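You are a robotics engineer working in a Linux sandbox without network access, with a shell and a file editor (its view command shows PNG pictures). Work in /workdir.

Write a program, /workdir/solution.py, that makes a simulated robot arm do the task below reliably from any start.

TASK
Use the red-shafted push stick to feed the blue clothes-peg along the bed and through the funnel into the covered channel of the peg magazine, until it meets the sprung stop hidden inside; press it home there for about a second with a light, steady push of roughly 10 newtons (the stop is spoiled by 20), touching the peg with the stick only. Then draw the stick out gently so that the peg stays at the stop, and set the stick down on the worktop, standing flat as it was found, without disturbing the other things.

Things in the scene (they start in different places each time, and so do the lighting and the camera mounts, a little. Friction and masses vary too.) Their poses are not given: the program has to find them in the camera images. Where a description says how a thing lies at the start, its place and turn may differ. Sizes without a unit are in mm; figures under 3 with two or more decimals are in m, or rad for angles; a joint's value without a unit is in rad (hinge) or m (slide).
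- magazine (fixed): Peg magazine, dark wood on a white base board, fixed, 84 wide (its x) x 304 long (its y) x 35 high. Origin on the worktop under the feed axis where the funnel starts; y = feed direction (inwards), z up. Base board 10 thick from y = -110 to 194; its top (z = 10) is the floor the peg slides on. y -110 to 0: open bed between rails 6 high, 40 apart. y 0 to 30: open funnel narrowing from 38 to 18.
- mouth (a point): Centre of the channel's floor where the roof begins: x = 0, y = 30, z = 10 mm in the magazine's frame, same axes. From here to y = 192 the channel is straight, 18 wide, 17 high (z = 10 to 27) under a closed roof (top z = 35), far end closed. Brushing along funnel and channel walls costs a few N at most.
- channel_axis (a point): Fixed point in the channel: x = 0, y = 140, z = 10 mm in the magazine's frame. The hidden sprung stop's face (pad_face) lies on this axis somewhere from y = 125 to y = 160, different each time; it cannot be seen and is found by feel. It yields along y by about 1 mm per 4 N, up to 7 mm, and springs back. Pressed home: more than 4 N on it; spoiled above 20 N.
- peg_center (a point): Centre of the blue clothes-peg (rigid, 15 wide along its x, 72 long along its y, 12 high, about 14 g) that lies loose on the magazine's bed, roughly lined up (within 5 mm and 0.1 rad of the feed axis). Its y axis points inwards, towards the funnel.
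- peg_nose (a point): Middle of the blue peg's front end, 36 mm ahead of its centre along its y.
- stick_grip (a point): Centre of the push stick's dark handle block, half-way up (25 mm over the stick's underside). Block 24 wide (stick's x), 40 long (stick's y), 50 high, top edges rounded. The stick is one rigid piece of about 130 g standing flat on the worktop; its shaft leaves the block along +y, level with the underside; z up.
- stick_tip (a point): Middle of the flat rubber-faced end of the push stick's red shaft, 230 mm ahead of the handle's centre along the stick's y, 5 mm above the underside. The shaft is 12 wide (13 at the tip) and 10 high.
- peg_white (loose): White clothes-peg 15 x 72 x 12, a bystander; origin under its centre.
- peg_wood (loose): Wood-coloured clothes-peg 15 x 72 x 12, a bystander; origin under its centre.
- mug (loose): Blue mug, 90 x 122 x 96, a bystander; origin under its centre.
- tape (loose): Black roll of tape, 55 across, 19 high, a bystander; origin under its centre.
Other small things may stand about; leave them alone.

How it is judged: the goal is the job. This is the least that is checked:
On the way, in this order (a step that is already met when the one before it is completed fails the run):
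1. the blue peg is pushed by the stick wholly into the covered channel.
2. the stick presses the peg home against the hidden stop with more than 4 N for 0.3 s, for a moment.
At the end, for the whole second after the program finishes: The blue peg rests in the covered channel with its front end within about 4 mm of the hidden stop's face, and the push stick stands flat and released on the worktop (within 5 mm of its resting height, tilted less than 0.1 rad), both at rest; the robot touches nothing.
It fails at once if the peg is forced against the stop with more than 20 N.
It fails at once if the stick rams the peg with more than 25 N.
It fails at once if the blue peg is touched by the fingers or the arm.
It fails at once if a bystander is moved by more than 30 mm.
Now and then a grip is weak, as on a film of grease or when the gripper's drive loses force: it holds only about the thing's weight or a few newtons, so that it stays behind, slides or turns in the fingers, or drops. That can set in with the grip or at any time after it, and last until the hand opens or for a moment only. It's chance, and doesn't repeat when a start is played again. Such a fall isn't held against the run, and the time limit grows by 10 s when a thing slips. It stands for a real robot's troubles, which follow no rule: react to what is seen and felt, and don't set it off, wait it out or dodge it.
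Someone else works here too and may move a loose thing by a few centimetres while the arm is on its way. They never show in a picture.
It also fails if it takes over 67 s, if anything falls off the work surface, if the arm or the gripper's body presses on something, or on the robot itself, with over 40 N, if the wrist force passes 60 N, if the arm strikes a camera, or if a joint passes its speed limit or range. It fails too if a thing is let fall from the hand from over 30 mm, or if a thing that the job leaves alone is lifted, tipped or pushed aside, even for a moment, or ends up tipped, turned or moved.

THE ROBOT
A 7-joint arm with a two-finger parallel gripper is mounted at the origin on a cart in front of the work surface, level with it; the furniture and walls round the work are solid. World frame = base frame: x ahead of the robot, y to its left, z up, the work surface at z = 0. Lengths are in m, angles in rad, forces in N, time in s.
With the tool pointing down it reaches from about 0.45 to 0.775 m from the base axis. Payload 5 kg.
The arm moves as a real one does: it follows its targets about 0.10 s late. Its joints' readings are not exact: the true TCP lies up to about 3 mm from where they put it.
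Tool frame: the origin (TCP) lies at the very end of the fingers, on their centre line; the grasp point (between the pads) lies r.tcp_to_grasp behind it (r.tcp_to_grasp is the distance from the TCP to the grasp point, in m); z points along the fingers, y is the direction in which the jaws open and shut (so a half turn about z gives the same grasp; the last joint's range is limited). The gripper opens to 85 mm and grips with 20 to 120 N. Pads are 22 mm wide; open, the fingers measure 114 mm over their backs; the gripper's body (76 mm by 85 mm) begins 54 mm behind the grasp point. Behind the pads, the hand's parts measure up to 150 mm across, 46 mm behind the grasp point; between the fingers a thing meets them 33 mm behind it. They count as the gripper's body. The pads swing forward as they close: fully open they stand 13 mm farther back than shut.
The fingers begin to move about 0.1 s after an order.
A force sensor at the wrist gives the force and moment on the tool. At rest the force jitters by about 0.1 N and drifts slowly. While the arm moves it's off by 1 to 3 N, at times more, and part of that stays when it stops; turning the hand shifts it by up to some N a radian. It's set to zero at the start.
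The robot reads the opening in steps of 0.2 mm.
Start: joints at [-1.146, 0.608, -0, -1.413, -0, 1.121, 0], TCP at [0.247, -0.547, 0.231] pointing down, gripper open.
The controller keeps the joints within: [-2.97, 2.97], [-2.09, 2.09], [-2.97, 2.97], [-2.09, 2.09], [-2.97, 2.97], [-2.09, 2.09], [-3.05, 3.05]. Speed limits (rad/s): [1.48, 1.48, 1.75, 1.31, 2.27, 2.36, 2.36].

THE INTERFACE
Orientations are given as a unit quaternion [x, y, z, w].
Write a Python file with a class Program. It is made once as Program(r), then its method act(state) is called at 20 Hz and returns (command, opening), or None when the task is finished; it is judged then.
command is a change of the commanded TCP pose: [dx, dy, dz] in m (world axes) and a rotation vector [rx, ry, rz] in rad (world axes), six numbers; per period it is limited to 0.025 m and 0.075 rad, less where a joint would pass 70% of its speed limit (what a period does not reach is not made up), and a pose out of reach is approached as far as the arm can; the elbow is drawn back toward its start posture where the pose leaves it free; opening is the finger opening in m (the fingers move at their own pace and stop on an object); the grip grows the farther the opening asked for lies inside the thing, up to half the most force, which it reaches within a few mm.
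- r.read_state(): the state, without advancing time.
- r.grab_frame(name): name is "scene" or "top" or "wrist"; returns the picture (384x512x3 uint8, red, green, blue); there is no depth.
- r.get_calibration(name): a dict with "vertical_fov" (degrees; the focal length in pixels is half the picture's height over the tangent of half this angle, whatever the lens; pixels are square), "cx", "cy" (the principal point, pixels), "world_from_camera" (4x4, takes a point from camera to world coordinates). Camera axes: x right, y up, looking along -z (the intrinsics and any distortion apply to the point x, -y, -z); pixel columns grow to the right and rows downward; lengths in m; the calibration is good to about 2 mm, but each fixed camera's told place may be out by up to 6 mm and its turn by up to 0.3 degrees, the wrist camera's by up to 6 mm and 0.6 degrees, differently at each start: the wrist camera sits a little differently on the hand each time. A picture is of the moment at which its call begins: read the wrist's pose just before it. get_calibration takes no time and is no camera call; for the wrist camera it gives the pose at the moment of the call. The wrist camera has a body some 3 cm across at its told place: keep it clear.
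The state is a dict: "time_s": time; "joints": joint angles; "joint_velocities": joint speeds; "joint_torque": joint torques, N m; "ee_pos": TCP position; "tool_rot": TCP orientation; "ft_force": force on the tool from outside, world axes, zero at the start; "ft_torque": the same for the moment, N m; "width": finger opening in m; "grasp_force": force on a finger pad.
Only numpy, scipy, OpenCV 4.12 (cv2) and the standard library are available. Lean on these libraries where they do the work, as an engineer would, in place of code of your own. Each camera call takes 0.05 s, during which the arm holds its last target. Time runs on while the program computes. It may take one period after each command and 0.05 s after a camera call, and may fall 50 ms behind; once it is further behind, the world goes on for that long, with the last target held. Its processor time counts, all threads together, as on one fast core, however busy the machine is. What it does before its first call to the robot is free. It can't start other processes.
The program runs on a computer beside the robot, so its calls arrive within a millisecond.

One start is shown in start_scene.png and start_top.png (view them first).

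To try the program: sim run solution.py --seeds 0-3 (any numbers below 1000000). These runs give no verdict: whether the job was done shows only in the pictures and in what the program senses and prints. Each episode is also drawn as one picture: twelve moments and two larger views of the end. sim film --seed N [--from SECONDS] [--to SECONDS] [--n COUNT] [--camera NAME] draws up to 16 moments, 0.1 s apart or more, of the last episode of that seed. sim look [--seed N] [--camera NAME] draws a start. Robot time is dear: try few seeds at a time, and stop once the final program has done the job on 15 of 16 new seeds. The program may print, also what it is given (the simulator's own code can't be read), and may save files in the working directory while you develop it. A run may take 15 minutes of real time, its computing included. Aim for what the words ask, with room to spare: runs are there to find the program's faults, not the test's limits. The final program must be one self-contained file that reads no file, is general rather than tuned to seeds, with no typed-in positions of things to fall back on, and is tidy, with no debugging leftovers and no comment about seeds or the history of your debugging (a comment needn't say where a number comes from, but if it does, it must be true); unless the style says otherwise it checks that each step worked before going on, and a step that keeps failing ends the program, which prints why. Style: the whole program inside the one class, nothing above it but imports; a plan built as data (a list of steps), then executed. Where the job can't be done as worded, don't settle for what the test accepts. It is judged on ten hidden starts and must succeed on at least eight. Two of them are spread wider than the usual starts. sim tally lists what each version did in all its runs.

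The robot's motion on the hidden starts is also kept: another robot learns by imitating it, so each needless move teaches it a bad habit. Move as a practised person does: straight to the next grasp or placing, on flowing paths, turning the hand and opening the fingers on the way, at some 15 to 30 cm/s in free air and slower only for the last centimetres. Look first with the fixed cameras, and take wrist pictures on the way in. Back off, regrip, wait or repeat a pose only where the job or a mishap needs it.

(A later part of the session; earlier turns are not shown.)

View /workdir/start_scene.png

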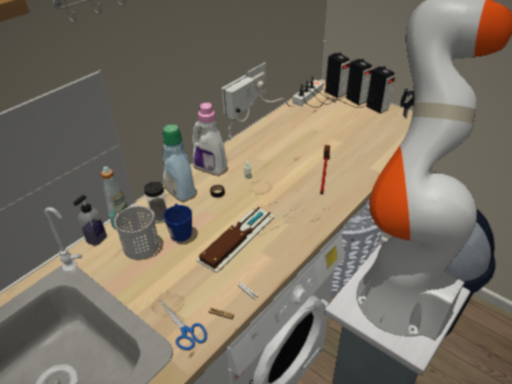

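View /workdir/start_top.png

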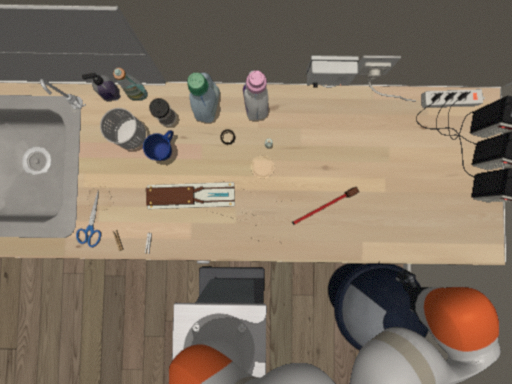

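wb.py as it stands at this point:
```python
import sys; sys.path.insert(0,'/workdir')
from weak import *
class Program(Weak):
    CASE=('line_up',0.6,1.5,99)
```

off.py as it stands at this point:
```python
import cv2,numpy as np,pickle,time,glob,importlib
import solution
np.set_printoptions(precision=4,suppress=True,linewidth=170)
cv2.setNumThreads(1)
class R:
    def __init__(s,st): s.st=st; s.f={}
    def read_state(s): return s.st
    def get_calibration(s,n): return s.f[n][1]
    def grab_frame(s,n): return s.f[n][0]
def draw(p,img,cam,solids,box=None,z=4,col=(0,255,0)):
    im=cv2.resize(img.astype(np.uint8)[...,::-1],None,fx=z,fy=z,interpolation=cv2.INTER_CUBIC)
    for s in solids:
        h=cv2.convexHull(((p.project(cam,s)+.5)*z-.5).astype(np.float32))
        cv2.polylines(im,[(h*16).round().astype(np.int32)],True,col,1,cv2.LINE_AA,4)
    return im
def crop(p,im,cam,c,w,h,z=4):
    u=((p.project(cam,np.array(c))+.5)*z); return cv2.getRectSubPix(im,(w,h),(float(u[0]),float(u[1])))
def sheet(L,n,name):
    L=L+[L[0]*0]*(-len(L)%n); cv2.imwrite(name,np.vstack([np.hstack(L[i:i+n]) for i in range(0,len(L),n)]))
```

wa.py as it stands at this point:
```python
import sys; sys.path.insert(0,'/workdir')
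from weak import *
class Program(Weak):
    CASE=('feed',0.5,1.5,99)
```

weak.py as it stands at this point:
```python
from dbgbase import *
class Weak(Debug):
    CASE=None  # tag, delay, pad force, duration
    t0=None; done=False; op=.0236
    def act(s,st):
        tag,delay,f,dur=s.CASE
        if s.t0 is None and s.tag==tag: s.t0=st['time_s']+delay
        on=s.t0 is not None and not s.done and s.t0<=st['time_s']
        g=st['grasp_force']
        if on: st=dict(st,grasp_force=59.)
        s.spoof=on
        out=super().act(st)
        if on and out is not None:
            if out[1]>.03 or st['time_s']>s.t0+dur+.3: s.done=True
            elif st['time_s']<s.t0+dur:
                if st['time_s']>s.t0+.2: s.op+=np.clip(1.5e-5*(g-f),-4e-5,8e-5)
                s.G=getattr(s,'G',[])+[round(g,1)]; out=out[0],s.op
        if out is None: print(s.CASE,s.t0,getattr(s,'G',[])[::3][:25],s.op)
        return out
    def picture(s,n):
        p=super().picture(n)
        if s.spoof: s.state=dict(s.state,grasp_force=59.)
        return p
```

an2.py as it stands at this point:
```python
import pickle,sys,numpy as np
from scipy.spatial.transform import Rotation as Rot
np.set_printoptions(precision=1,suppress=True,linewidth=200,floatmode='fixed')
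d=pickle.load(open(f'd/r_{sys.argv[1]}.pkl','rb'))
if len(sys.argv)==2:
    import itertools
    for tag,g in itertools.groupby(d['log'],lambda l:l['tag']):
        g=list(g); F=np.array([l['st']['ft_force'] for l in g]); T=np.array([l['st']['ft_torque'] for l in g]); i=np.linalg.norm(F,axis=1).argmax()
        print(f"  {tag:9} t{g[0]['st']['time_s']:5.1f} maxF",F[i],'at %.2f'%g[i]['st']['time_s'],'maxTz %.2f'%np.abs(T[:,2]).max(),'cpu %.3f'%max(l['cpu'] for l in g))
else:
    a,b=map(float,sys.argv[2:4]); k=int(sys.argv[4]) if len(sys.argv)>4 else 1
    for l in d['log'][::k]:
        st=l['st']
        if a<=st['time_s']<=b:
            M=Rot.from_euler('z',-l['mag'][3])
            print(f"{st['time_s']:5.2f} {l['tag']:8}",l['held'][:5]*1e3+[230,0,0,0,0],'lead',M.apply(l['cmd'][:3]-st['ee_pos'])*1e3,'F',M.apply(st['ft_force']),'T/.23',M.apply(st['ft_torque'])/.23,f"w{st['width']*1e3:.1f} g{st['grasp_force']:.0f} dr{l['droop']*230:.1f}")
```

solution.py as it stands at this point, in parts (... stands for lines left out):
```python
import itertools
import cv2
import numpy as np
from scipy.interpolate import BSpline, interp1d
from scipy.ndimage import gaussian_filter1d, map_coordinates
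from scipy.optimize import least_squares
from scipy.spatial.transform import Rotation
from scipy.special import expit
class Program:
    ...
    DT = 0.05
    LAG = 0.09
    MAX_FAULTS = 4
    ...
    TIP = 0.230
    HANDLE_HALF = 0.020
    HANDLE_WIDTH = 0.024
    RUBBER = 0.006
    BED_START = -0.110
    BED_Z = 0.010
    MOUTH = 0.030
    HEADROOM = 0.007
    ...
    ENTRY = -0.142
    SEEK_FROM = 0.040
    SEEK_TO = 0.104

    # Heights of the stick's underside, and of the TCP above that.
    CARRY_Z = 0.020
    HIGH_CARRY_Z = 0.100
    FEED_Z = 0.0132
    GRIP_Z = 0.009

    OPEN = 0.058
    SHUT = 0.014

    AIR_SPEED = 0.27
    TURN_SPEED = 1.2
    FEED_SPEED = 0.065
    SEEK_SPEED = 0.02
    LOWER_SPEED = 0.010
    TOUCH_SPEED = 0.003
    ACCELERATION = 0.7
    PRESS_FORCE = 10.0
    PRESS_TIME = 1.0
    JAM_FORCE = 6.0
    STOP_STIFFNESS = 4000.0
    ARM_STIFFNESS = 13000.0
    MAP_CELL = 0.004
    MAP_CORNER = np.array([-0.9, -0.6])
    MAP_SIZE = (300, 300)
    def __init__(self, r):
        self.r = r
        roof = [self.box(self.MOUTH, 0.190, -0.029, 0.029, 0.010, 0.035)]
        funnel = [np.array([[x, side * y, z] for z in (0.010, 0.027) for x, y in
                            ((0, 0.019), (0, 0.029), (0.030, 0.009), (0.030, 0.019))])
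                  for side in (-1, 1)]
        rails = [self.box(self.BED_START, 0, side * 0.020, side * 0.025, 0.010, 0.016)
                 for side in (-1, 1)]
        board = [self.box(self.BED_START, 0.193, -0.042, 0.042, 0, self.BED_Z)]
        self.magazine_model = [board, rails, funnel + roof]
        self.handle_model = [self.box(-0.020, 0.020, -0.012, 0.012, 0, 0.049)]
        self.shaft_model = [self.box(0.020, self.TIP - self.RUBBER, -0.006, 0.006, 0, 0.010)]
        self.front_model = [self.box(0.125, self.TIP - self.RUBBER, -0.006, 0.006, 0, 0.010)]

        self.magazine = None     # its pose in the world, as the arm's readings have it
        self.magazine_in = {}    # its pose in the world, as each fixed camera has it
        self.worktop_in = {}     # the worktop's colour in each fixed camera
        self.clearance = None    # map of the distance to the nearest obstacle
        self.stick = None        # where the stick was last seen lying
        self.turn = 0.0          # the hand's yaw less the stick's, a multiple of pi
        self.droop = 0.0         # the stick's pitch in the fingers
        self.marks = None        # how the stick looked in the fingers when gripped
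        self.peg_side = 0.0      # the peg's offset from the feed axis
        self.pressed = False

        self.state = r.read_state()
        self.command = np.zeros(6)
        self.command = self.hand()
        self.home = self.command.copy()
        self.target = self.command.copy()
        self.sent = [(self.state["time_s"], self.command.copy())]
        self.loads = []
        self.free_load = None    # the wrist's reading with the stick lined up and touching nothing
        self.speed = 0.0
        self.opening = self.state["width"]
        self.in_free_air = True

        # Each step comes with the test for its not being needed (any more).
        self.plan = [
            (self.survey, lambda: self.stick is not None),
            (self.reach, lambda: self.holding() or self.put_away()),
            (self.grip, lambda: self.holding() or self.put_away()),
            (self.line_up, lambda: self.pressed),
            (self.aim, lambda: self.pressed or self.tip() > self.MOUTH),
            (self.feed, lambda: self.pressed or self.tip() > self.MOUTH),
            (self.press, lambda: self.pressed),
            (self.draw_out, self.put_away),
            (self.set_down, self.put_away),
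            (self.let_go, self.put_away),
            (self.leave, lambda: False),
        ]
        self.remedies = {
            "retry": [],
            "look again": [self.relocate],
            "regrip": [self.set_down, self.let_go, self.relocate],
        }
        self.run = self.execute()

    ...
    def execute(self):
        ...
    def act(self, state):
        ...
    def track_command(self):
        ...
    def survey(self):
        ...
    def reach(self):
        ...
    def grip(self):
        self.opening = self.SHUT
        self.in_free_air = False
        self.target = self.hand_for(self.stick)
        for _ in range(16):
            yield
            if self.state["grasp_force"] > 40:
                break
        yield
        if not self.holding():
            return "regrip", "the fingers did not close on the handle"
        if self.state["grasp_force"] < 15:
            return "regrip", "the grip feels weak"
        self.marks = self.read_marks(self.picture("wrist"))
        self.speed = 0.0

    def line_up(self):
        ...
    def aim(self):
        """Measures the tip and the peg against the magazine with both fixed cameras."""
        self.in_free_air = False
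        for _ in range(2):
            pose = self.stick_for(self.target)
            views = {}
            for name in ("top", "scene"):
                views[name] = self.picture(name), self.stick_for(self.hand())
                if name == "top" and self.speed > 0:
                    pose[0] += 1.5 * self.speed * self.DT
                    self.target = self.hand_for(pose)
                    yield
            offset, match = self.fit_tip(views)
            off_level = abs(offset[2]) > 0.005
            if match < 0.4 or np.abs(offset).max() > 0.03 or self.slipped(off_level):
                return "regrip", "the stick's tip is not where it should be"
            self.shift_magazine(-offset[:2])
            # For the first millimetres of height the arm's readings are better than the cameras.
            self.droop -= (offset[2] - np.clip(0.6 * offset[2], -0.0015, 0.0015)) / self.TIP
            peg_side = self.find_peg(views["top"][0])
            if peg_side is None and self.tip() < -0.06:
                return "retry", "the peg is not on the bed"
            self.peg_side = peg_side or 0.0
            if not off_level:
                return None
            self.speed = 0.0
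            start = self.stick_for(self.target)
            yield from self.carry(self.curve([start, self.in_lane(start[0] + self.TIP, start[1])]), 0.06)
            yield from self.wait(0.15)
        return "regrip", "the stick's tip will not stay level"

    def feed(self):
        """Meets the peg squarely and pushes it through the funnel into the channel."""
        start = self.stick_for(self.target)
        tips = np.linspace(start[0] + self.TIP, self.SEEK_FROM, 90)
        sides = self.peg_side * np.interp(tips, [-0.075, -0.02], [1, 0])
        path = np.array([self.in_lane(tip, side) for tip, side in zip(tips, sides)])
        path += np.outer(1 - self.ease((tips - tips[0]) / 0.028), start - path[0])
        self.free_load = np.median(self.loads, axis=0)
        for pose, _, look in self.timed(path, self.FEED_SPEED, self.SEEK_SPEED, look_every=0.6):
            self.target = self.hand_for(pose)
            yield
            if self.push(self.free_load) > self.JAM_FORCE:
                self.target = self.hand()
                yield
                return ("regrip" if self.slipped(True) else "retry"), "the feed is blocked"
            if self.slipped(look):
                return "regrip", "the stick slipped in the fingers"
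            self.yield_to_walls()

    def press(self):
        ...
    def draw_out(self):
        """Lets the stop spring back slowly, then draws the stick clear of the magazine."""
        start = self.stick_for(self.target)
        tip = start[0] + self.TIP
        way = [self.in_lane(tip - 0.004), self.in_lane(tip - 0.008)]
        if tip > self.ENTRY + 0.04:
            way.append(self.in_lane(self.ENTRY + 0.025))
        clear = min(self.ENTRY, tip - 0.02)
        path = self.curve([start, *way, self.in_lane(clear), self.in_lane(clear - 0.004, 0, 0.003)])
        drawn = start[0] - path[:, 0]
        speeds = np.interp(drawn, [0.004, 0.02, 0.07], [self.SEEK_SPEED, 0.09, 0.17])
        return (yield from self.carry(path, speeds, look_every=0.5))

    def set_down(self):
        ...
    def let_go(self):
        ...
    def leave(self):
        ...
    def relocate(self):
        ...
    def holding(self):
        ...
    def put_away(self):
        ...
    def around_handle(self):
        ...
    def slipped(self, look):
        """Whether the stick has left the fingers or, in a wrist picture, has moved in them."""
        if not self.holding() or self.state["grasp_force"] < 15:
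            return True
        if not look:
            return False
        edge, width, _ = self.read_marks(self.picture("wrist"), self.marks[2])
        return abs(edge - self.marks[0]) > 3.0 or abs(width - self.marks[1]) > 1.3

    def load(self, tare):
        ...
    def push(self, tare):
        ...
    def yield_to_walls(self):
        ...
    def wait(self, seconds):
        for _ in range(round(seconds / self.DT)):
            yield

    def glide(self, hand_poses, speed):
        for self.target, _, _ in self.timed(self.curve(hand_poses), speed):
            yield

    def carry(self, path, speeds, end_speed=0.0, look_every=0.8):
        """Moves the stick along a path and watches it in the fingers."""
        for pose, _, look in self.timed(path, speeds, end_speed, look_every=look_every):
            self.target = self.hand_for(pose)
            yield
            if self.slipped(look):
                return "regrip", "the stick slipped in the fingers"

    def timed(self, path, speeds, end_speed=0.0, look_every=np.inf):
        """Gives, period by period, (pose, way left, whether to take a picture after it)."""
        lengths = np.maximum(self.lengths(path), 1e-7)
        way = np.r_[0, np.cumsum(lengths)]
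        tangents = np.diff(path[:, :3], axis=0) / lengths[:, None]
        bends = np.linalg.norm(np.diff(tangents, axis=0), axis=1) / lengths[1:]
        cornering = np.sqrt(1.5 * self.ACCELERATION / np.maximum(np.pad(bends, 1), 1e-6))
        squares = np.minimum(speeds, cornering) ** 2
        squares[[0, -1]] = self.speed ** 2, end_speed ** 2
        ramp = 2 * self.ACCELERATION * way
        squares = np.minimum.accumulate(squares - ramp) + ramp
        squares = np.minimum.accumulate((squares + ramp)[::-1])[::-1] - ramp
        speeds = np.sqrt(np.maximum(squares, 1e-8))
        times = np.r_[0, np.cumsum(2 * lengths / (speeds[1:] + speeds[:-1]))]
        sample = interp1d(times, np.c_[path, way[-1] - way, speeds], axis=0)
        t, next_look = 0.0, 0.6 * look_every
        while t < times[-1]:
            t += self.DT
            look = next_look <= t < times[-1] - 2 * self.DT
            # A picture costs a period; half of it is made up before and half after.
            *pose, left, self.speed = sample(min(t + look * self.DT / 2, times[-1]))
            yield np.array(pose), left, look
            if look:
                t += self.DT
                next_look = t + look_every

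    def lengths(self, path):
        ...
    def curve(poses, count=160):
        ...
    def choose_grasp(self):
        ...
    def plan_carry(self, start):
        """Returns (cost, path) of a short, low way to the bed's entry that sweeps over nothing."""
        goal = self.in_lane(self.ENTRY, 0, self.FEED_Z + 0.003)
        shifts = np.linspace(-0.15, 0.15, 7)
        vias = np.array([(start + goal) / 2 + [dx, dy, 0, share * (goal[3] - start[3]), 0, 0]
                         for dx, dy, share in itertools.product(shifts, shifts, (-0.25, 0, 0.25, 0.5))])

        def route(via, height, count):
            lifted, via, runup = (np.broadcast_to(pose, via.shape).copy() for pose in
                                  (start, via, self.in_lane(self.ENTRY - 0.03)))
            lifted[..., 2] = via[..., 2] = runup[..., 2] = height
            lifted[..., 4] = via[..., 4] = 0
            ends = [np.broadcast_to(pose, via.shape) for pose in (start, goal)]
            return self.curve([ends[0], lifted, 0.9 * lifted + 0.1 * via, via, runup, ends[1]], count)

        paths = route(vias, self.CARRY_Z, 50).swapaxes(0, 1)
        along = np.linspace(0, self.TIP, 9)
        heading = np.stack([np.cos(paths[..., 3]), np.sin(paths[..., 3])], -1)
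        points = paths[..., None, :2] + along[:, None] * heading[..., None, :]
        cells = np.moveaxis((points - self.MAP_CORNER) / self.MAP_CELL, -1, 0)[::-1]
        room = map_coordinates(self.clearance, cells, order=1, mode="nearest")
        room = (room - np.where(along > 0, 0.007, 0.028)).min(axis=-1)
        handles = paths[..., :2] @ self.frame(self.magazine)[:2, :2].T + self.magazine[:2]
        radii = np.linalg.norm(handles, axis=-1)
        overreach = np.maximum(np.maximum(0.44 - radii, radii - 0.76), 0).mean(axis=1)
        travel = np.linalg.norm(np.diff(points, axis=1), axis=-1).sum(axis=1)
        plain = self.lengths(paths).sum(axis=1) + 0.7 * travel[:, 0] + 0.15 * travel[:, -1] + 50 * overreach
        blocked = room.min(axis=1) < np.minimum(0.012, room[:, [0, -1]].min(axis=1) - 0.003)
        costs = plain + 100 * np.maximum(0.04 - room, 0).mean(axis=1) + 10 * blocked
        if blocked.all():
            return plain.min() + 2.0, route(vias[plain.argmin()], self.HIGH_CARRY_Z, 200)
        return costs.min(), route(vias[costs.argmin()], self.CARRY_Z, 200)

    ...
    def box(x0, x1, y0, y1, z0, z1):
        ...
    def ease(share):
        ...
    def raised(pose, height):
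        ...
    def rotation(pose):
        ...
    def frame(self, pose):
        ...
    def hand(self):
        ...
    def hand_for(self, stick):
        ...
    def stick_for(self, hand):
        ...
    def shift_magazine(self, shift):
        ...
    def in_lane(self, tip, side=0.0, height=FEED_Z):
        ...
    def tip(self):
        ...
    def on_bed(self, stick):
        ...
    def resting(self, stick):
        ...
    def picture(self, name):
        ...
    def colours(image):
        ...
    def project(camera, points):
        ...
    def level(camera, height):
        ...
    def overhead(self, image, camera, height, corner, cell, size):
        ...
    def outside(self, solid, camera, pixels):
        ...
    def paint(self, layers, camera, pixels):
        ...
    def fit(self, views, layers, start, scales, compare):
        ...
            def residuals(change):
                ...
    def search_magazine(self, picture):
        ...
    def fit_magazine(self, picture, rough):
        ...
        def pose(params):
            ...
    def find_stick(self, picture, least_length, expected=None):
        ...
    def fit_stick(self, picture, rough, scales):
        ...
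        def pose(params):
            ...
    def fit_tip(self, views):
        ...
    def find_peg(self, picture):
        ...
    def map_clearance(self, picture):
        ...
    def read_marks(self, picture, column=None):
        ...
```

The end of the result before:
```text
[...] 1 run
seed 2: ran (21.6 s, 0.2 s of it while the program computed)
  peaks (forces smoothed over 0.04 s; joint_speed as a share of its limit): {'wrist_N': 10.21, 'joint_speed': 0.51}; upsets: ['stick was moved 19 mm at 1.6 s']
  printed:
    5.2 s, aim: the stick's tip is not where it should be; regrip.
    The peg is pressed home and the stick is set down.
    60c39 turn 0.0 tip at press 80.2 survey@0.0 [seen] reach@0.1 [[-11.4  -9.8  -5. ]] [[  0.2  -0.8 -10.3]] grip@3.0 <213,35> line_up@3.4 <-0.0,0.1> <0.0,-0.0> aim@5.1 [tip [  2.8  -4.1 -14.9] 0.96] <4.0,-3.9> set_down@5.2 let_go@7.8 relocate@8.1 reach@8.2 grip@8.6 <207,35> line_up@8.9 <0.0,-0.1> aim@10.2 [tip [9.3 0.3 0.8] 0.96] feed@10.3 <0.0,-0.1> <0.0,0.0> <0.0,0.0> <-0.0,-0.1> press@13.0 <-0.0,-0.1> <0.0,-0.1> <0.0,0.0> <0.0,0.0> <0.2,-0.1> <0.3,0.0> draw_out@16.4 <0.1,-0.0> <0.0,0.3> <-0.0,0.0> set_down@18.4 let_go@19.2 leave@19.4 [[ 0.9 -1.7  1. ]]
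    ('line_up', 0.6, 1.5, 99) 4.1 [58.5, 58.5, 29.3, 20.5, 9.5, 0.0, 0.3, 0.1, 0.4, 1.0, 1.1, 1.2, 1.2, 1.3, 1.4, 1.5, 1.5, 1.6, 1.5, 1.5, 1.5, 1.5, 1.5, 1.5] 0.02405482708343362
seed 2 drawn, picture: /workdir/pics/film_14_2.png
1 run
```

```bash
cd /workdir; sed -i 's/op=.0236/op=.02405/; s/s.t0+.2: s.op/s.t0+.7: s.op/' weak.py
mk(){ printf "import sys; sys.path.insert(0,'/workdir')\nfrom weak import *\nclass Program(Weak):\n    CASE=$2\n$3" > $1.py; }
mk wa "('press',0.0,2,99)"; mk wb "('draw_out',0.0,0,99)" "    op=.0246\n"; sim run wa.py --seeds 4,16 | cut -c1-1200; sim run wb.py --seeds 5,18 | cut -c1-1200
```

```text
seed 4: ran (22.07 s, 0.17 s of it while the program computed)
  peaks (forces smoothed over 0.04 s; joint_speed as a share of its limit): {'wrist_N': 10.31, 'joint_speed': 0.55}
  printed:
    10.5 s, press: the stick slipped in the fingers; regrip.
    The peg is pressed home and the stick is set down.
    94c3c turn 0.0 tip at press 66.7 survey@0.0 [seen] reach@0.1 [[-1.7 -8.  -1.6]] [[-2.6  0.7  1.1]] grip@3.1 <217,34> line_up@3.5 <0.0,-0.1> <0.1,-0.4> <0.0,-0.5> <-0.0,0.0> aim@6.9 [tip [-4.1  9.   2.4] 0.96] feed@7.0 <-0.0,-0.2> <-0.0,0.0> <-0.0,0.0> <-0.0,-0.1> press@10.0 <8.3,-0.8> set_down@10.5 let_go@11.1 relocate@11.3 reach@11.4 grip@11.8 <211,34> line_up@12.2 <0.0,0.2> aim@13.2 [tip [ 1.  -0.1  2. ] 0.95] feed@13.3 <-0.0,0.1> press@14.4 <0.0,0.1> <0.0,0.1> <0.1,-0.2> <0.1,-0.2> draw_out@17.0 <0.1,0.0> <0.0,0.1> <0.0,0.1> set_down@18.9 let_go@19.7 leave@19.9 [[ 0.  -0.1  4.9]]
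    ('press', 0.0, 2, 99) 10.025 [58.7, 0.0, 0.1, 0.1, 0.2, 0.1, 0.7] 0.023909227026315077
seed 16: ran (17.57 s, 0.22 s of it while the program computed)
  peaks (forces smoothed over 0.04 s; joint_speed as a share of its limit): {'wrist_N': 9.78, 'joint_speed': 0.57}; upsets: ['stick was moved 20 mm at 0.9 s']
  printed:
    8.4 s, press: the stick slipped in the fingers; regrip.
    The peg is pressed home and the stick is set down.
    8d110 turn 0.0 tip at press 57.0 survey@0.0 [seen] reach@0.1 [[  3.  -19.8  -9.9]] [[-1.   1.1 -3.3]] grip@2.5 <210,36> line_up@2.9 <0.0,-0.1> <-0.3,-0.0> aim@4.9 [tip [-0.2  7.   1.2] 0.96] feed@5.0 <-0.3,0.1> <-0.3,0.1> <-0.3,0.2> <-0.3,0.2> press@7.9 <9.3,-0.5> set_down@8.4 let_go@9.0 relocate@9.2 reach@9.3 grip@9.6 <216,36> line_up@10.0 press@10.7 <0.0,0.1> <0.0,0.0> <0.1,0.0> draw_out@12.7 <0.0,-0.1> <0.0,0.0> <0.0,-0.0> set_down@14.6 let_go@15.2 leave@15.4 [[-1.3 -0.1 -3.2]]
    ('press', 0.0, 2, 99) 7.9167 [58.7, 0.1, 0.0, 0.1, 0.1, 0.0, 0.3] 0.023897615861146474
seed 4 drawn, picture: /workdir/pics/film_16_4.png
seed 16 drawn, picture: /workdir/pics/film_16_16.png
2 run
seed 5: ran (25.67 s, 0.12 s of it while the program computed)
  peaks (forces smoothed over 0.04 s; joint_speed as a share of its limit): {'wrist_N': 9.99, 'joint_speed': 0.66}
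  printed:
    4.7 s, line_up: the stick slipped in the fingers; regrip.
    9.4 s, feed: the stick slipped in the fingers; regrip.
    18.1 s, draw_out: the stick slipped in the fingers; regrip.
    The peg is pressed home and the stick is set down.
    a8487 turn -3.1 tip at press 66.5 survey@0.0 [seen] reach@0.1 [[ -7.1  -5.5 -20.1]] [[ 0.7 -1.2  5.3]] grip@2.9 <210,0> line_up@3.3 <-0.0,0.0> <-4.8,0.0> set_down@4.7 let_go@6.5 relocate@6.7 reach@6.9 grip@7.2 <202,0> line_up@7.6 <-0.1,0.0> aim@8.8 [tip [-1.1 -2.8  0.1] 0.87] feed@8.9 <-3.8,0.0> set_down@9.4 let_go@9.6 relocate@9.8 reach@10.0 grip@10.3 <207,0> line_up@10.7 <-0.2,0.0> <-0.2,0.0> aim@12.3 [tip [ 2.2  2.8 -0.2] 0.87] feed@12.4 <-0.2,0.0> <-0.3,0.0> <-0.2,0.0> <-0.2,0.0> press@15.2 <-0.2,0.0> <-0.2,0.0> <-0.3,0.0> <-0.3,0.0> draw_out@17.8 <-4.4,0.0> set_down@18.1 let_go@19.4 relocate@19.6 reach@19.7 grip@20.0 <201,0> draw_out@20.4 <-0.1,0.0> <-0.1,0.0> <-0.1,0.0> <-0.0,0.0> set_down@22.6 let_go@23.3 leave@23.5 [[ -2.7   1.9 -26.1]]
    ('draw_out', 0.0, 0, 99) 17.8167 [59.0, 0.0, 0.0, 0.0, 0.0, 0.0, 0.0, 0.0, 0.0, 0.0] 0.024600698469607666
seed 18: ran (20.5 s, 0.3 s of it while the program computed)
  peaks (forces smoothed over 0.04 s; joint_speed as a share of its limit): {'wrist_N': 10.78, 'joint_speed': 0.57}; upsets: ['stick was moved 35 mm at 1.8 s']
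  printed:
    12.8 s, draw_out: the stick slipped in the fingers; regrip.
    The peg is pressed home and the stick is set down.
    b8f0f turn 0.0 tip at press 73.8 survey@0.0 [seen] reach@0.1 [[ 22.3 -25.  -14. ]] [[-2.3  1.   0.3]] grip@3.5 <215,37> line_up@3.9 <0.0,0.0> <0.2,-0.1> <0.0,-0.7> aim@6.7 [tip [7.5 2.8 0.8] 0.97] feed@6.8 <-0.0,-0.5> <-0.0,-0.7> <-0.0,-0.7> <-0.0,-0.5> press@9.6 <-0.0,-0.8> <-0.0,-0.7> <0.0,-0.8> <0.0,-0.8> <0.1,-0.8> draw_out@12.6 <-1.7,-1.7> set_down@12.8 let_go@14.2 relocate@14.3 reach@14.5 grip@14.8 <211,36> draw_out@15.2 <-0.0,0.2> <-0.1,0.2> <-0.2,0.1> <-0.2,0.1> set_down@17.4 let_go@18.1 leave@18.4 [[-0.1 -1.7  1.5]]
    ('draw_out', 0.0, 0, 99) 12.6 [59.1, 0.0, 0.0, 0.0, 0.0, 0.0, 0.0, 0.0, 0.0, 0.0] 0.0246
seed 5 drawn, picture: /workdir/pics/film_18_5.png
seed 18 drawn, picture: /workdir/pics/film_18_18.png
2 run
```

```bash
cd /workdir; cat > t6.py <<'E'
from off import *
import sys
d=pickle.load(open(f'd/r_{sys.argv[1]}.pkl','rb')); a,b=map(float,sys.argv[2:4]); A=[]
for q in d['pics']:
    t=q['state']['time_s']
    if q['name']=='wrist' and a<=t<=b:
        im=np.clip(q['img'][...,::-1]*1.5,0,255).astype(np.uint8)[100:,130:470].copy(); cv2.putText(im,f"{t:.1f} {q['tag']} g{q['state']['grasp_force']:.0f} w{q['state']['width']*1e3:.1f}",(5,15),0,.5,(255,0,0),1)
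        cv2.line(im,(0,110),(120,110),(0,255,0)); A.append(im)
sheet(A,5,'m.png')
E
python3 t6.py a8487 3 12.8; python3 an2.py a8487 3.6 5.0 2;  python3 an2.py a8487 8.5 9.8 2
```

View /workdir/m.png

```text
 3.67 line_up  [-245.5 -157.2   17.4 1026.4    0.7] lead [4.7 7.2 2.6] F [-0.0 -0.5 -0.6] T/.23 [-0.4  0.3  0.1] w23.4 g59 dr0.0
 3.77 line_up  [-242.4 -152.5   19.6  995.7    0.6] lead [10.9 16.7  0.4] F [-1.7 -1.8 -1.2] T/.23 [-0.5  0.3  0.1] w23.4 g59 dr0.0
 3.92 line_up  [-232.9 -138.3   20.0  904.8   -0.4] lead [15.4 23.7 -0.0] F [-1.7 -2.2 -2.6] T/.23 [-0.7  0.6  0.0] w23.4 g58 dr0.0
 4.02 line_up  [-224.0 -124.9   20.0  815.1    0.0] lead [17.6 28.6  0.0] F [ 0.5 -2.4 -1.9] T/.23 [-0.4  0.2  0.0] w23.4 g58 dr0.0
 4.12 line_up  [-212.8 -107.0   20.0  699.1   -0.3] lead [15.6 29.1  0.0] F [ 1.6  0.5 -1.3] T/.23 [-0.2  0.1  0.0] w23.4 g59 dr0.0
 4.22 line_up  [-202.3  -87.6   20.0  573.1   -0.4] lead [12.6 28.1 -0.0] F [ 0.7 -1.7  0.1] T/.23 [-0.1 -0.0 -0.1] w23.5 g39 dr0.0
 4.32 line_up  [-193.5  -68.3   20.0  447.2   -0.3] lead [ 9.9 27.1 -0.0] F [-0.5  1.1  0.4] T/.23 [ 0.2 -0.1  0.0] w23.7 g34 dr0.0
 4.42 line_up  [-186.5  -49.3   20.0  323.0   -0.1] lead [ 9.6 26.0 -0.2] F [ 1.1 -1.3 -0.6] T/.23 [ 0.0 -0.0  0.1] w23.7 g34 dr0.0
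 4.52 line_up  [-179.9  -30.9   19.9  202.6    0.0] lead [13.2 21.4 -0.9] F [-0.2  1.9 -0.4] T/.23 [0.3 0.2 0.1] w23.7 g34 dr0.0
 4.62 line_up  [-170.9  -15.3   19.3  100.9    0.1] lead [21.3 14.6 -2.2] F [-0.0  0.3 -1.4] T/.23 [ 0.3  0.3 -0.0] w23.7 g34 dr0.0
 4.77 set_down [-152.3   -2.1   17.4   15.8   -0.5] lead [ 2.6  1.4 -1.3] F [ 2.9  2.3 -1.2] T/.23 [ 0.3 -0.8  0.0] w23.7 g34 dr0.0
 4.87 set_down [-150.4   -1.1   16.7    7.4   -0.0] lead [ 0.8  0.4 -1.5] F [ 0.0  0.5 -0.9] T/.23 [ 0.1 -0.0  0.1] w23.7 g34 dr0.0
 4.97 set_down [-150.3   -0.9   15.6    5.9    0.1] lead [ 0.7  0.2 -1.5] F [ 0.0  0.3 -1.1] T/.23 [-0.0  0.0  0.0] w23.7 g34 dr0.0
 8.52 line_up  [-183.6    0.4   20.0    7.5    0.1] lead [14.2 -0.3 -0.7] F [-1.4  0.5 -1.8] T/.23 [ 0.0  0.6 -0.0] w23.5 g58 dr0.0
 8.62 line_up  [-174.4    0.1   19.5    3.2    0.1] lead [21.1 -0.1 -2.0] F [ 0.2 -0.0 -0.9] T/.23 [-0.1  0.7 -0.1] w23.5 g58 dr0.0
 8.72 line_up  [-159.7   -0.0   18.2    1.1   -0.2] lead [16.4  0.0 -1.8] F [ 0.3 -2.4 -1.3] T/.23 [-0.0 -0.1  0.0] w23.5 g58 dr0.0
 8.82 aim      [-147.6   -0.1   16.9    0.9   -0.4] lead [ 9.4  0.1 -0.7] F [ 2.2 -0.4 -1.2] T/.23 [-0.0 -0.5  0.0] w23.5 g58 dr0.0
 9.02 feed     [-140.2   -2.8   16.3    0.1   -0.2] lead [ 7.0  0.8 -0.4] F [-0.4  0.1 -1.3] T/.23 [-0.1  0.2  0.0] w23.5 g58 dr-0.0
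 9.12 feed     [-135.7   -2.2   16.0   -0.2   -0.0] lead [ 8.6  2.3 -1.0] F [ 0.1  0.0 -0.3] T/.23 [-0.2  0.2  0.0] w23.5 g58 dr-0.0
 9.22 feed     [-129.6   -0.6   15.3   -0.1   -0.1] lead [ 8.6  2.9 -1.3] F [ 0.1  0.2 -1.5] T/.23 [-0.1  0.2 -0.0] w23.4 g54 dr-0.0
 9.32 feed     [-123.6    1.5   14.4   -0.1   -0.1] lead [10.3  2.7 -1.2] F [ 0.6 -0.4 -0.7] T/.23 [-0.1  0.1 -0.0] w23.7 g31 dr-0.0
 9.47 set_down [-114.6    3.9   13.4    0.1   -0.2] lead [ 1.3  0.3 -1.2] F [0.6 0.0 0.4] T/.23 [-0.1 -1.1 -0.1] w23.4 g63 dr-0.0
 9.57 set_down [-113.6    4.0   12.7   -0.0    0.0] lead [ 0.4  0.1 -1.5] F [-1.8 -0.3  2.5] T/.23 [-0.1 -1.5 -0.1] w23.4 g64 dr-0.0
 9.67 let_go   [-113.6    4.1   11.9   -0.2    0.1] lead [0.4 0.1 0.4] F [-3.0 -0.5  3.8] T/.23 [-0.1 -2.3 -0.2] w23.4 g64 dr-0.0
 9.77 let_go   [-113.5    4.1   12.2   -0.1    0.0] lead [0.3 0.0 0.0] F [-0.2 -0.2  0.2] T/.23 [-0.1 -0.0  0.0] w29.3 g0 dr-0.0
```

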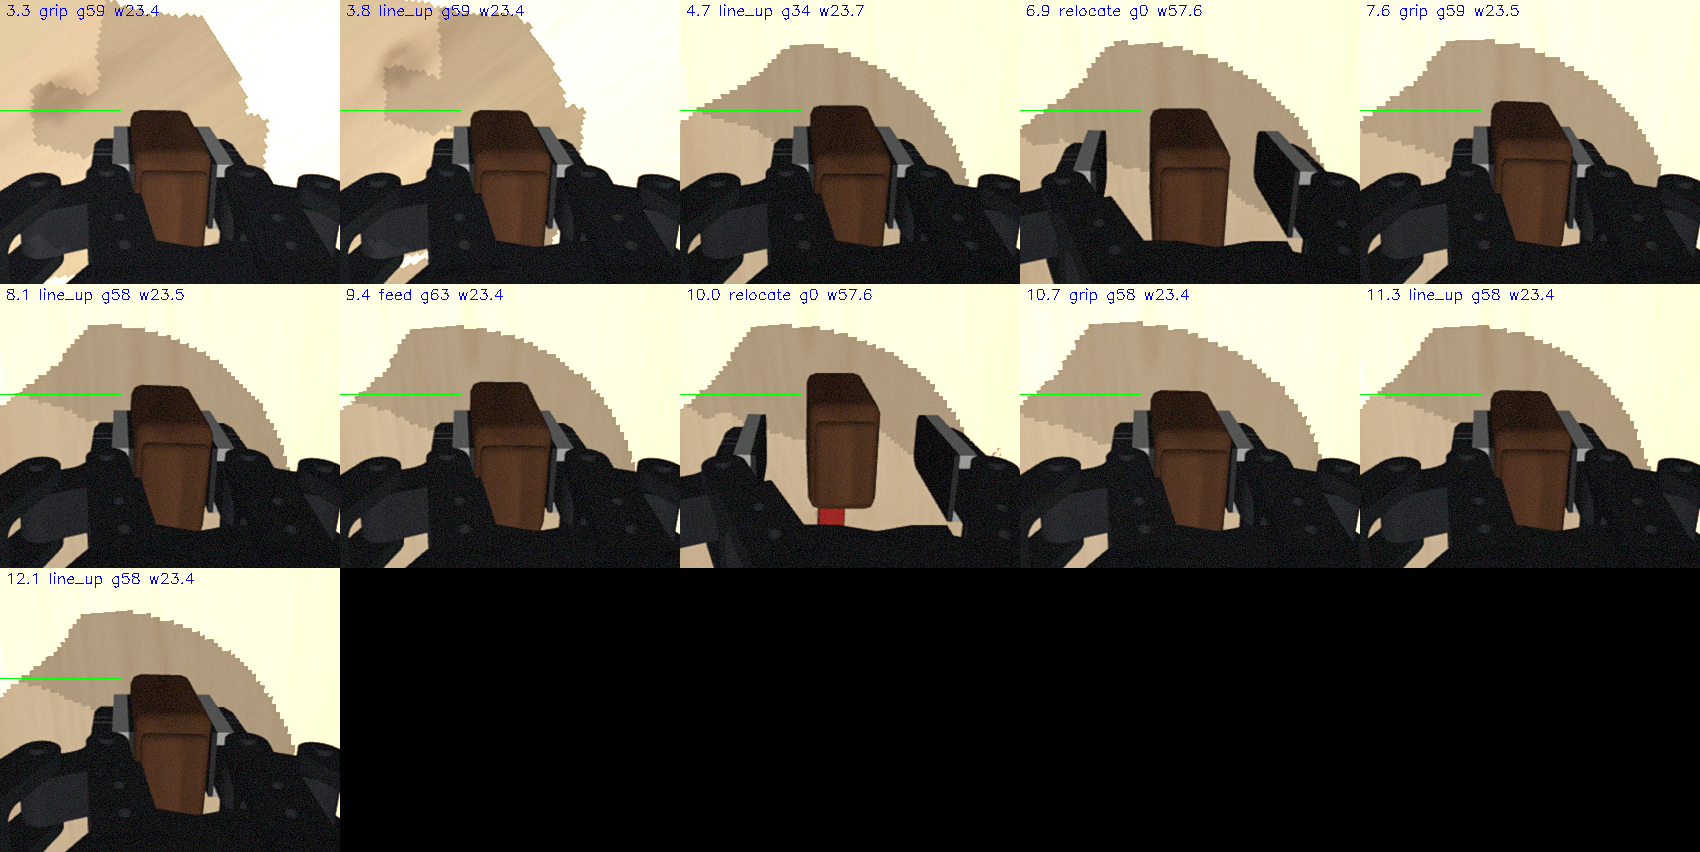

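```bash
cd /workdir; python3 - <<'E'
s=open('solution.py').read()
def rep(a,b,n=1):
    global s
    assert s.count(a)==n,(a,s.count(a)); s=s.replace(a,b)
def body(start,end,new):
    global s
    a=s.index(start); b=s.index(end,a); s=s[:a]+new+s[b:]
rep("    FEED_Z = 0.0132\n","    ENTRY_Z = 0.017\n    FEED_Z = 0.0132\n")
rep("self.in_lane(self.ENTRY, 0, self.FEED_Z + 0.003)","self.in_lane(self.ENTRY, 0, self.ENTRY_Z)")
rep("""        self.peg_side = 0.0  ""","""        self.grip_force = 0.0    # the pads' force when it was gripped
        self.doubts = 0          # periods for which the grip still needs close watching
        self.peg_side = 0.0  """)
rep("""        self.marks = self.read_marks(self.picture("wrist"))
""","""        self.grip_force, self.doubts = self.state["grasp_force"], 0
        self.marks = self.read_marks(self.picture("wrist"))
""")
rep("""        if not look:
            return False
""","""        if self.state["grasp_force"] < 0.8 * self.grip_force and self.doubts < 4:
            self.doubts += 4
        self.doubts = max(self.doubts - 1, 0)
        if not look and self.doubts % 2 == 0:
            return False
""")
rep("> 3.0 or abs(width - self.marks[1]) > 1.3","> 1.8 or abs(width - self.marks[1]) > 1.4")
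rep('''        """Whether the stick has left the fingers or, in a wrist picture, has moved in them."""''',
'''        """Whether the stick has left the fingers or, in a wrist picture, has moved in them.

        The picture is taken when asked for, and every other period while the grip sags.
        """''')
body("        path = np.array([self.in_lane(tip, side)","            self.target = self.hand_for(pose)\n            yield\n            if self.push(self.free","""        heights = np.interp(tips, [-0.105, -0.07], [self.ENTRY_Z, self.FEED_Z])
        path = np.array([self.in_lane(*place) for place in zip(tips, sides, heights)])
        path += np.outer(1 - self.ease((tips - tips[0]) / 0.028), start - path[0])
        self.free_load = np.median(self.loads, axis=0)
        # The first look comes just short of the board, whose edge would stop a drooping tip.
        first_look = max(self.BED_START - 0.011 - tips[0], 0.01) / self.FEED_SPEED
        for pose, _, look in self.timed(path, self.FEED_SPEED, self.SEEK_SPEED, (first_look, 0.55)):
""")
rep("""    def carry(self, path, speeds, end_speed=0.0, look_every=0.8):""","""    def carry(self, path, speeds, end_speed=0.0, looks=(0.4, 0.8)):""")
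rep("self.timed(path, speeds, end_speed, look_every=look_every)","self.timed(path, speeds, end_speed, looks)")
rep("self.carry(path, speeds, look_every=0.5)","self.carry(path, speeds, looks=(0.4, 0.5))")
rep("end_speed=0.0, look_every=np.inf)","end_speed=0.0, looks=(np.inf, np.inf))")
rep('''whether to take a picture after it)."""''','''whether to take a picture after it).

        `looks` holds the time of the first picture and the time between pictures.
        """''')
rep("t, next_look = 0.0, 0.6 * look_every","t, (next_look, look_every) = 0.0, looks")
rep("""            yield from self.carry(self.curve([start, self.in_lane(start[0] + self.TIP, start[1])]), 0.06)
""","""            level = self.in_lane(start[0] + self.TIP, start[1], start[2])
            yield from self.glide([self.target, self.hand_for(level)], 0.06)
""")
open('solution.py','w').write(s)
E
mk(){ printf "import sys; sys.path.insert(0,'/workdir')\nfrom weak import *\nclass Program(Weak):\n    CASE=$2\n$3" > $1.py; }
mk wa "('draw_out',0.7,0,99)" "    op=.0246\n"; mk wb "('line_up',0.7,0,99)" "    op=.0246\n"; mk wc "('press',0.0,3,99)" "    op=.02385\n"; sim run wa.py --seeds 11,29 | cut -c1-1200; sim run wb.py --seeds 13,28 | cut -c1-1200; sim run wc.py --seeds 19 | cut -c1-1200
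```

```text
seed 11: ran (21.74 s, 0.19 s of it while the program computed)
  peaks (forces smoothed over 0.04 s; joint_speed as a share of its limit): {'wrist_N': 10.33, 'joint_speed': 0.69}
  printed:
    12.0 s, draw_out: the stick slipped in the fingers; regrip.
    The peg is pressed home and the stick is set down.
    bd1ee turn -3.1 tip at press 85.8 survey@0.0 [seen] reach@0.1 [[  4.1  -4.6 -30.3]] [[ 0.5 -1.4 14.1]] grip@2.6 <212,0> line_up@3.0 <0.0,0.0> aim@4.3 [tip [-8.5  8.8  2.2] 0.96] feed@4.4 <0.0,0.0> <-0.0,0.0> <-0.1,0.0> <-0.1,0.0> press@7.4 <-0.2,0.0> <-0.1,0.0> <-0.1,0.0> <-0.0,0.0> <-0.2,0.0> <-0.3,0.0> draw_out@11.0 <-0.0,0.0> <27.3,0.0> set_down@12.0 let_go@13.3 relocate@13.5 [seen] reach@14.7 [[0.4 0.  0. ]] [[-0.1  0.   0. ]] grip@16.1 <211,0> draw_out@16.5 <-0.1,0.0> <-0.0,0.0> <-0.0,0.0> set_down@18.6 let_go@19.4 leave@19.6 [[  0.3   3.3 -13.7]]
    ('draw_out', 0.7, 0, 99) 11.791699999999999 [58.7, 0.0, 0.0, 0.0, 0.0, 0.0, 0.0, 0.0, 0.0, 0.0] 0.0246
seed 29: ran (19.02 s, 0.23 s of it while the program computed)
  peaks (forces smoothed over 0.04 s; joint_speed as a share of its limit): {'wrist_N': 10.09, 'joint_speed': 0.56}
  printed:
    11.2 s, draw_out: the stick slipped in the fingers; regrip.
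    The peg is pressed home and the stick is set down.
    20db8 turn 0.0 tip at press 51.6 survey@0.0 [seen] reach@0.1 [[2.2 0.9 2.6]] [[-1.3  0.4 -5.4]] grip@2.8 <212,36> line_up@3.2 <0.0,0.0> <-0.2,0.1> aim@5.5 [tip [0.4 3.7 0.2] 0.96] feed@5.6 <-0.2,0.0> <-0.2,-0.1> <-0.2,-0.1> <-0.2,-0.1> press@8.4 <-0.2,-0.3> <-0.2,-0.4> <-0.1,-0.4> draw_out@10.2 <-0.2,-0.4> <-35.3,-1.6> set_down@11.2 let_go@12.5 relocate@12.7 reach@12.9 grip@13.5 <213,36> draw_out@13.9 <0.0,-0.1> <-0.0,0.3> <0.0,0.2> set_down@16.1 let_go@16.7 leave@16.9 [[ -0.8  -1.2 -10.3]]
    ('draw_out', 0.7, 0, 99) 10.975 [58.7, 0.1, 0.0, 0.0, 0.0, 0.0, 0.0, 0.0, 0.0, 0.0] 0.0246
seed 11 drawn, picture: /workdir/pics/film_20_11.png
seed 29 drawn, picture: /workdir/pics/film_20_29.png
2 run
seed 13: ran (26.0 s, 0.1 s of it while the program computed)
  peaks (forces smoothed over 0.04 s; joint_speed as a share of its limit): {'wrist_N': 10.43, 'joint_speed': 0.41}; upsets: ['stick was moved 32 mm at 0.7 s']
  printed:
    4.0 s, line_up: the stick slipped in the fingers; regrip.
    10.3 s, line_up: the stick slipped in the fingers; regrip.
    The peg is pressed home and the stick is set down.
    2f67f turn -3.1 tip at press 85.7 survey@0.0 [seen] reach@0.1 [[-32.3  21.   -3.8]] [[ 1.  -0.2 -5. ]] grip@2.3 <211,0> line_up@2.7 <-0.1,0.0> <-17.7,0.0> set_down@4.0 let_go@5.8 relocate@6.0 [seen] reach@7.2 [[ 1.2 -0.9  0.2]] [[-0.9 -1.   1.8]] grip@8.9 <210,0> line_up@9.3 <-0.0,0.0> <-1.0,0.0> <-4.2,0.0> set_down@10.3 let_go@12.1 relocate@12.3 reach@12.4 grip@12.7 <207,0> line_up@13.1 <-0.0,0.0> aim@14.2 [tip [-1.6 -5.4  1.1] 0.96] feed@14.3 <-0.0,0.0> <-0.0,0.0> <-0.0,0.0> <-0.0,0.0> press@17.2 <-0.0,0.0> <-0.0,0.0> <-0.1,0.0> <-0.1,0.0> <-0.1,0.0> <-0.1,0.0> draw_out@20.8 <-0.1,0.0> <-0.1,0.0> <-0.0,0.0> set_down@22.9 let_go@23.6 leave@23.9 [[ -1.1   4.6 -46. ]]
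    ('line_up', 0.7, 0, 99) 3.5 [58.3, 0.0, 0.2, 0.0, 0.0, 0.0, 0.0, 0.0, 0.0, 0.0, 0.0, 0.0, 0.0, 0.0, 0.0, 0.0] 0.0246
seed 28: ran (22.28 s, 0.13 s of it while the program computed)
  peaks (forces smoothed over 0.04 s; joint_speed as a share of its limit): {'wrist_N': 9.98, 'joint_speed': 0.54}
  printed:
    5.2 s, line_up: the stick slipped in the fingers; regrip.
    The peg is pressed home and the stick is set down.
    35a21 turn 0.0 tip at press 65.8 survey@0.0 [seen] reach@0.1 [[ -9.7  -4.6 -14.9]] [[-1.5  1.  -0.9]] grip@3.4 <217,35> line_up@3.8 <-0.0,-0.0> <-13.4,-4.8> set_down@5.2 let_go@8.2 relocate@8.4 reach@8.6 grip@8.8 <208,34> line_up@9.2 <0.0,0.1> <-0.0,0.2> <-0.2,0.4> aim@11.7 [tip [4.9 4.1 4.4] 0.95] feed@11.8 <-0.3,0.5> <-0.3,0.4> <-0.3,0.4> <-0.3,0.4> press@14.6 <-0.3,0.4> <-0.3,0.3> <-0.2,0.3> <-0.2,0.4> draw_out@17.1 <-0.3,0.3> <-0.3,0.5> <-0.3,0.4> set_down@19.0 let_go@19.9 leave@20.1 [[ 2.9  1.9 -8.9]]
    ('line_up', 0.7, 0, 99) 4.6333 [58.8, 0.0, 0.1, 0.2, 0.0, 0.1, 0.1, 0.1, 0.1, 0.1, 0.1, 0.1, 0.1, 0.1, 0.1, 0.1, 0.1, 0.1, 0.0, 0.0, 0.0, 0.0, 0.0, 0.0] 0.024651441512012394
seed 13 drawn, picture: /workdir/pics/film_22_13.png
seed 28 drawn, picture: /workdir/pics/film_22_28.png
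2 run
seed 19: ran (21.45 s, 0.3 s of it while the program computed)
  peaks (forces smoothed over 0.04 s; joint_speed as a share of its limit): {'wrist_N': 10.33, 'joint_speed': 0.57}
  printed:
    3.4 s, line_up: the stick slipped in the fingers; regrip.
    12.4 s, press: the stick slipped in the fingers; regrip.
    The peg is pressed home and the stick is set down.
    47b8d turn -3.1 tip at press 74.5 survey@0.0 [seen] reach@0.1 [none] [[ -7.2  -0.7 -23.4]] grip@2.6 <212,0> line_up@3.0 <0.1,0.0> <-2.1,0.0> set_down@3.4 let_go@5.2 relocate@5.5 reach@5.6 grip@5.8 <202,0> line_up@6.2 <0.0,0.0> <-0.0,0.0> aim@7.8 [tip [-1.   4.1  1. ] 0.95] feed@8.0 <-0.1,0.0> <-0.1,0.0> <-0.0,0.0> <-0.1,0.0> press@10.8 <-0.1,0.0> <-0.1,0.0> <-13.0,0.0> set_down@12.4 let_go@12.5 relocate@12.7 reach@12.8 grip@13.2 <209,0> line_up@13.6 press@14.2 <-0.0,0.0> <-0.0,0.0> <-0.2,0.0> draw_out@16.2 <0.0,0.0> <0.0,0.0> <-0.0,0.0> set_down@18.2 let_go@19.1 leave@19.3 [[-0.3 -2.2  1.5]]
    ('press', 0.0, 3, 99) 10.85 [58.3, 58.3, 22.3, 22.3, 22.3, 22.3, 12.1, 3.1, 0.0, 0.5] 0.02411385803526734
seed 19 drawn, picture: /workdir/pics/film_23_19.png
1 run
```

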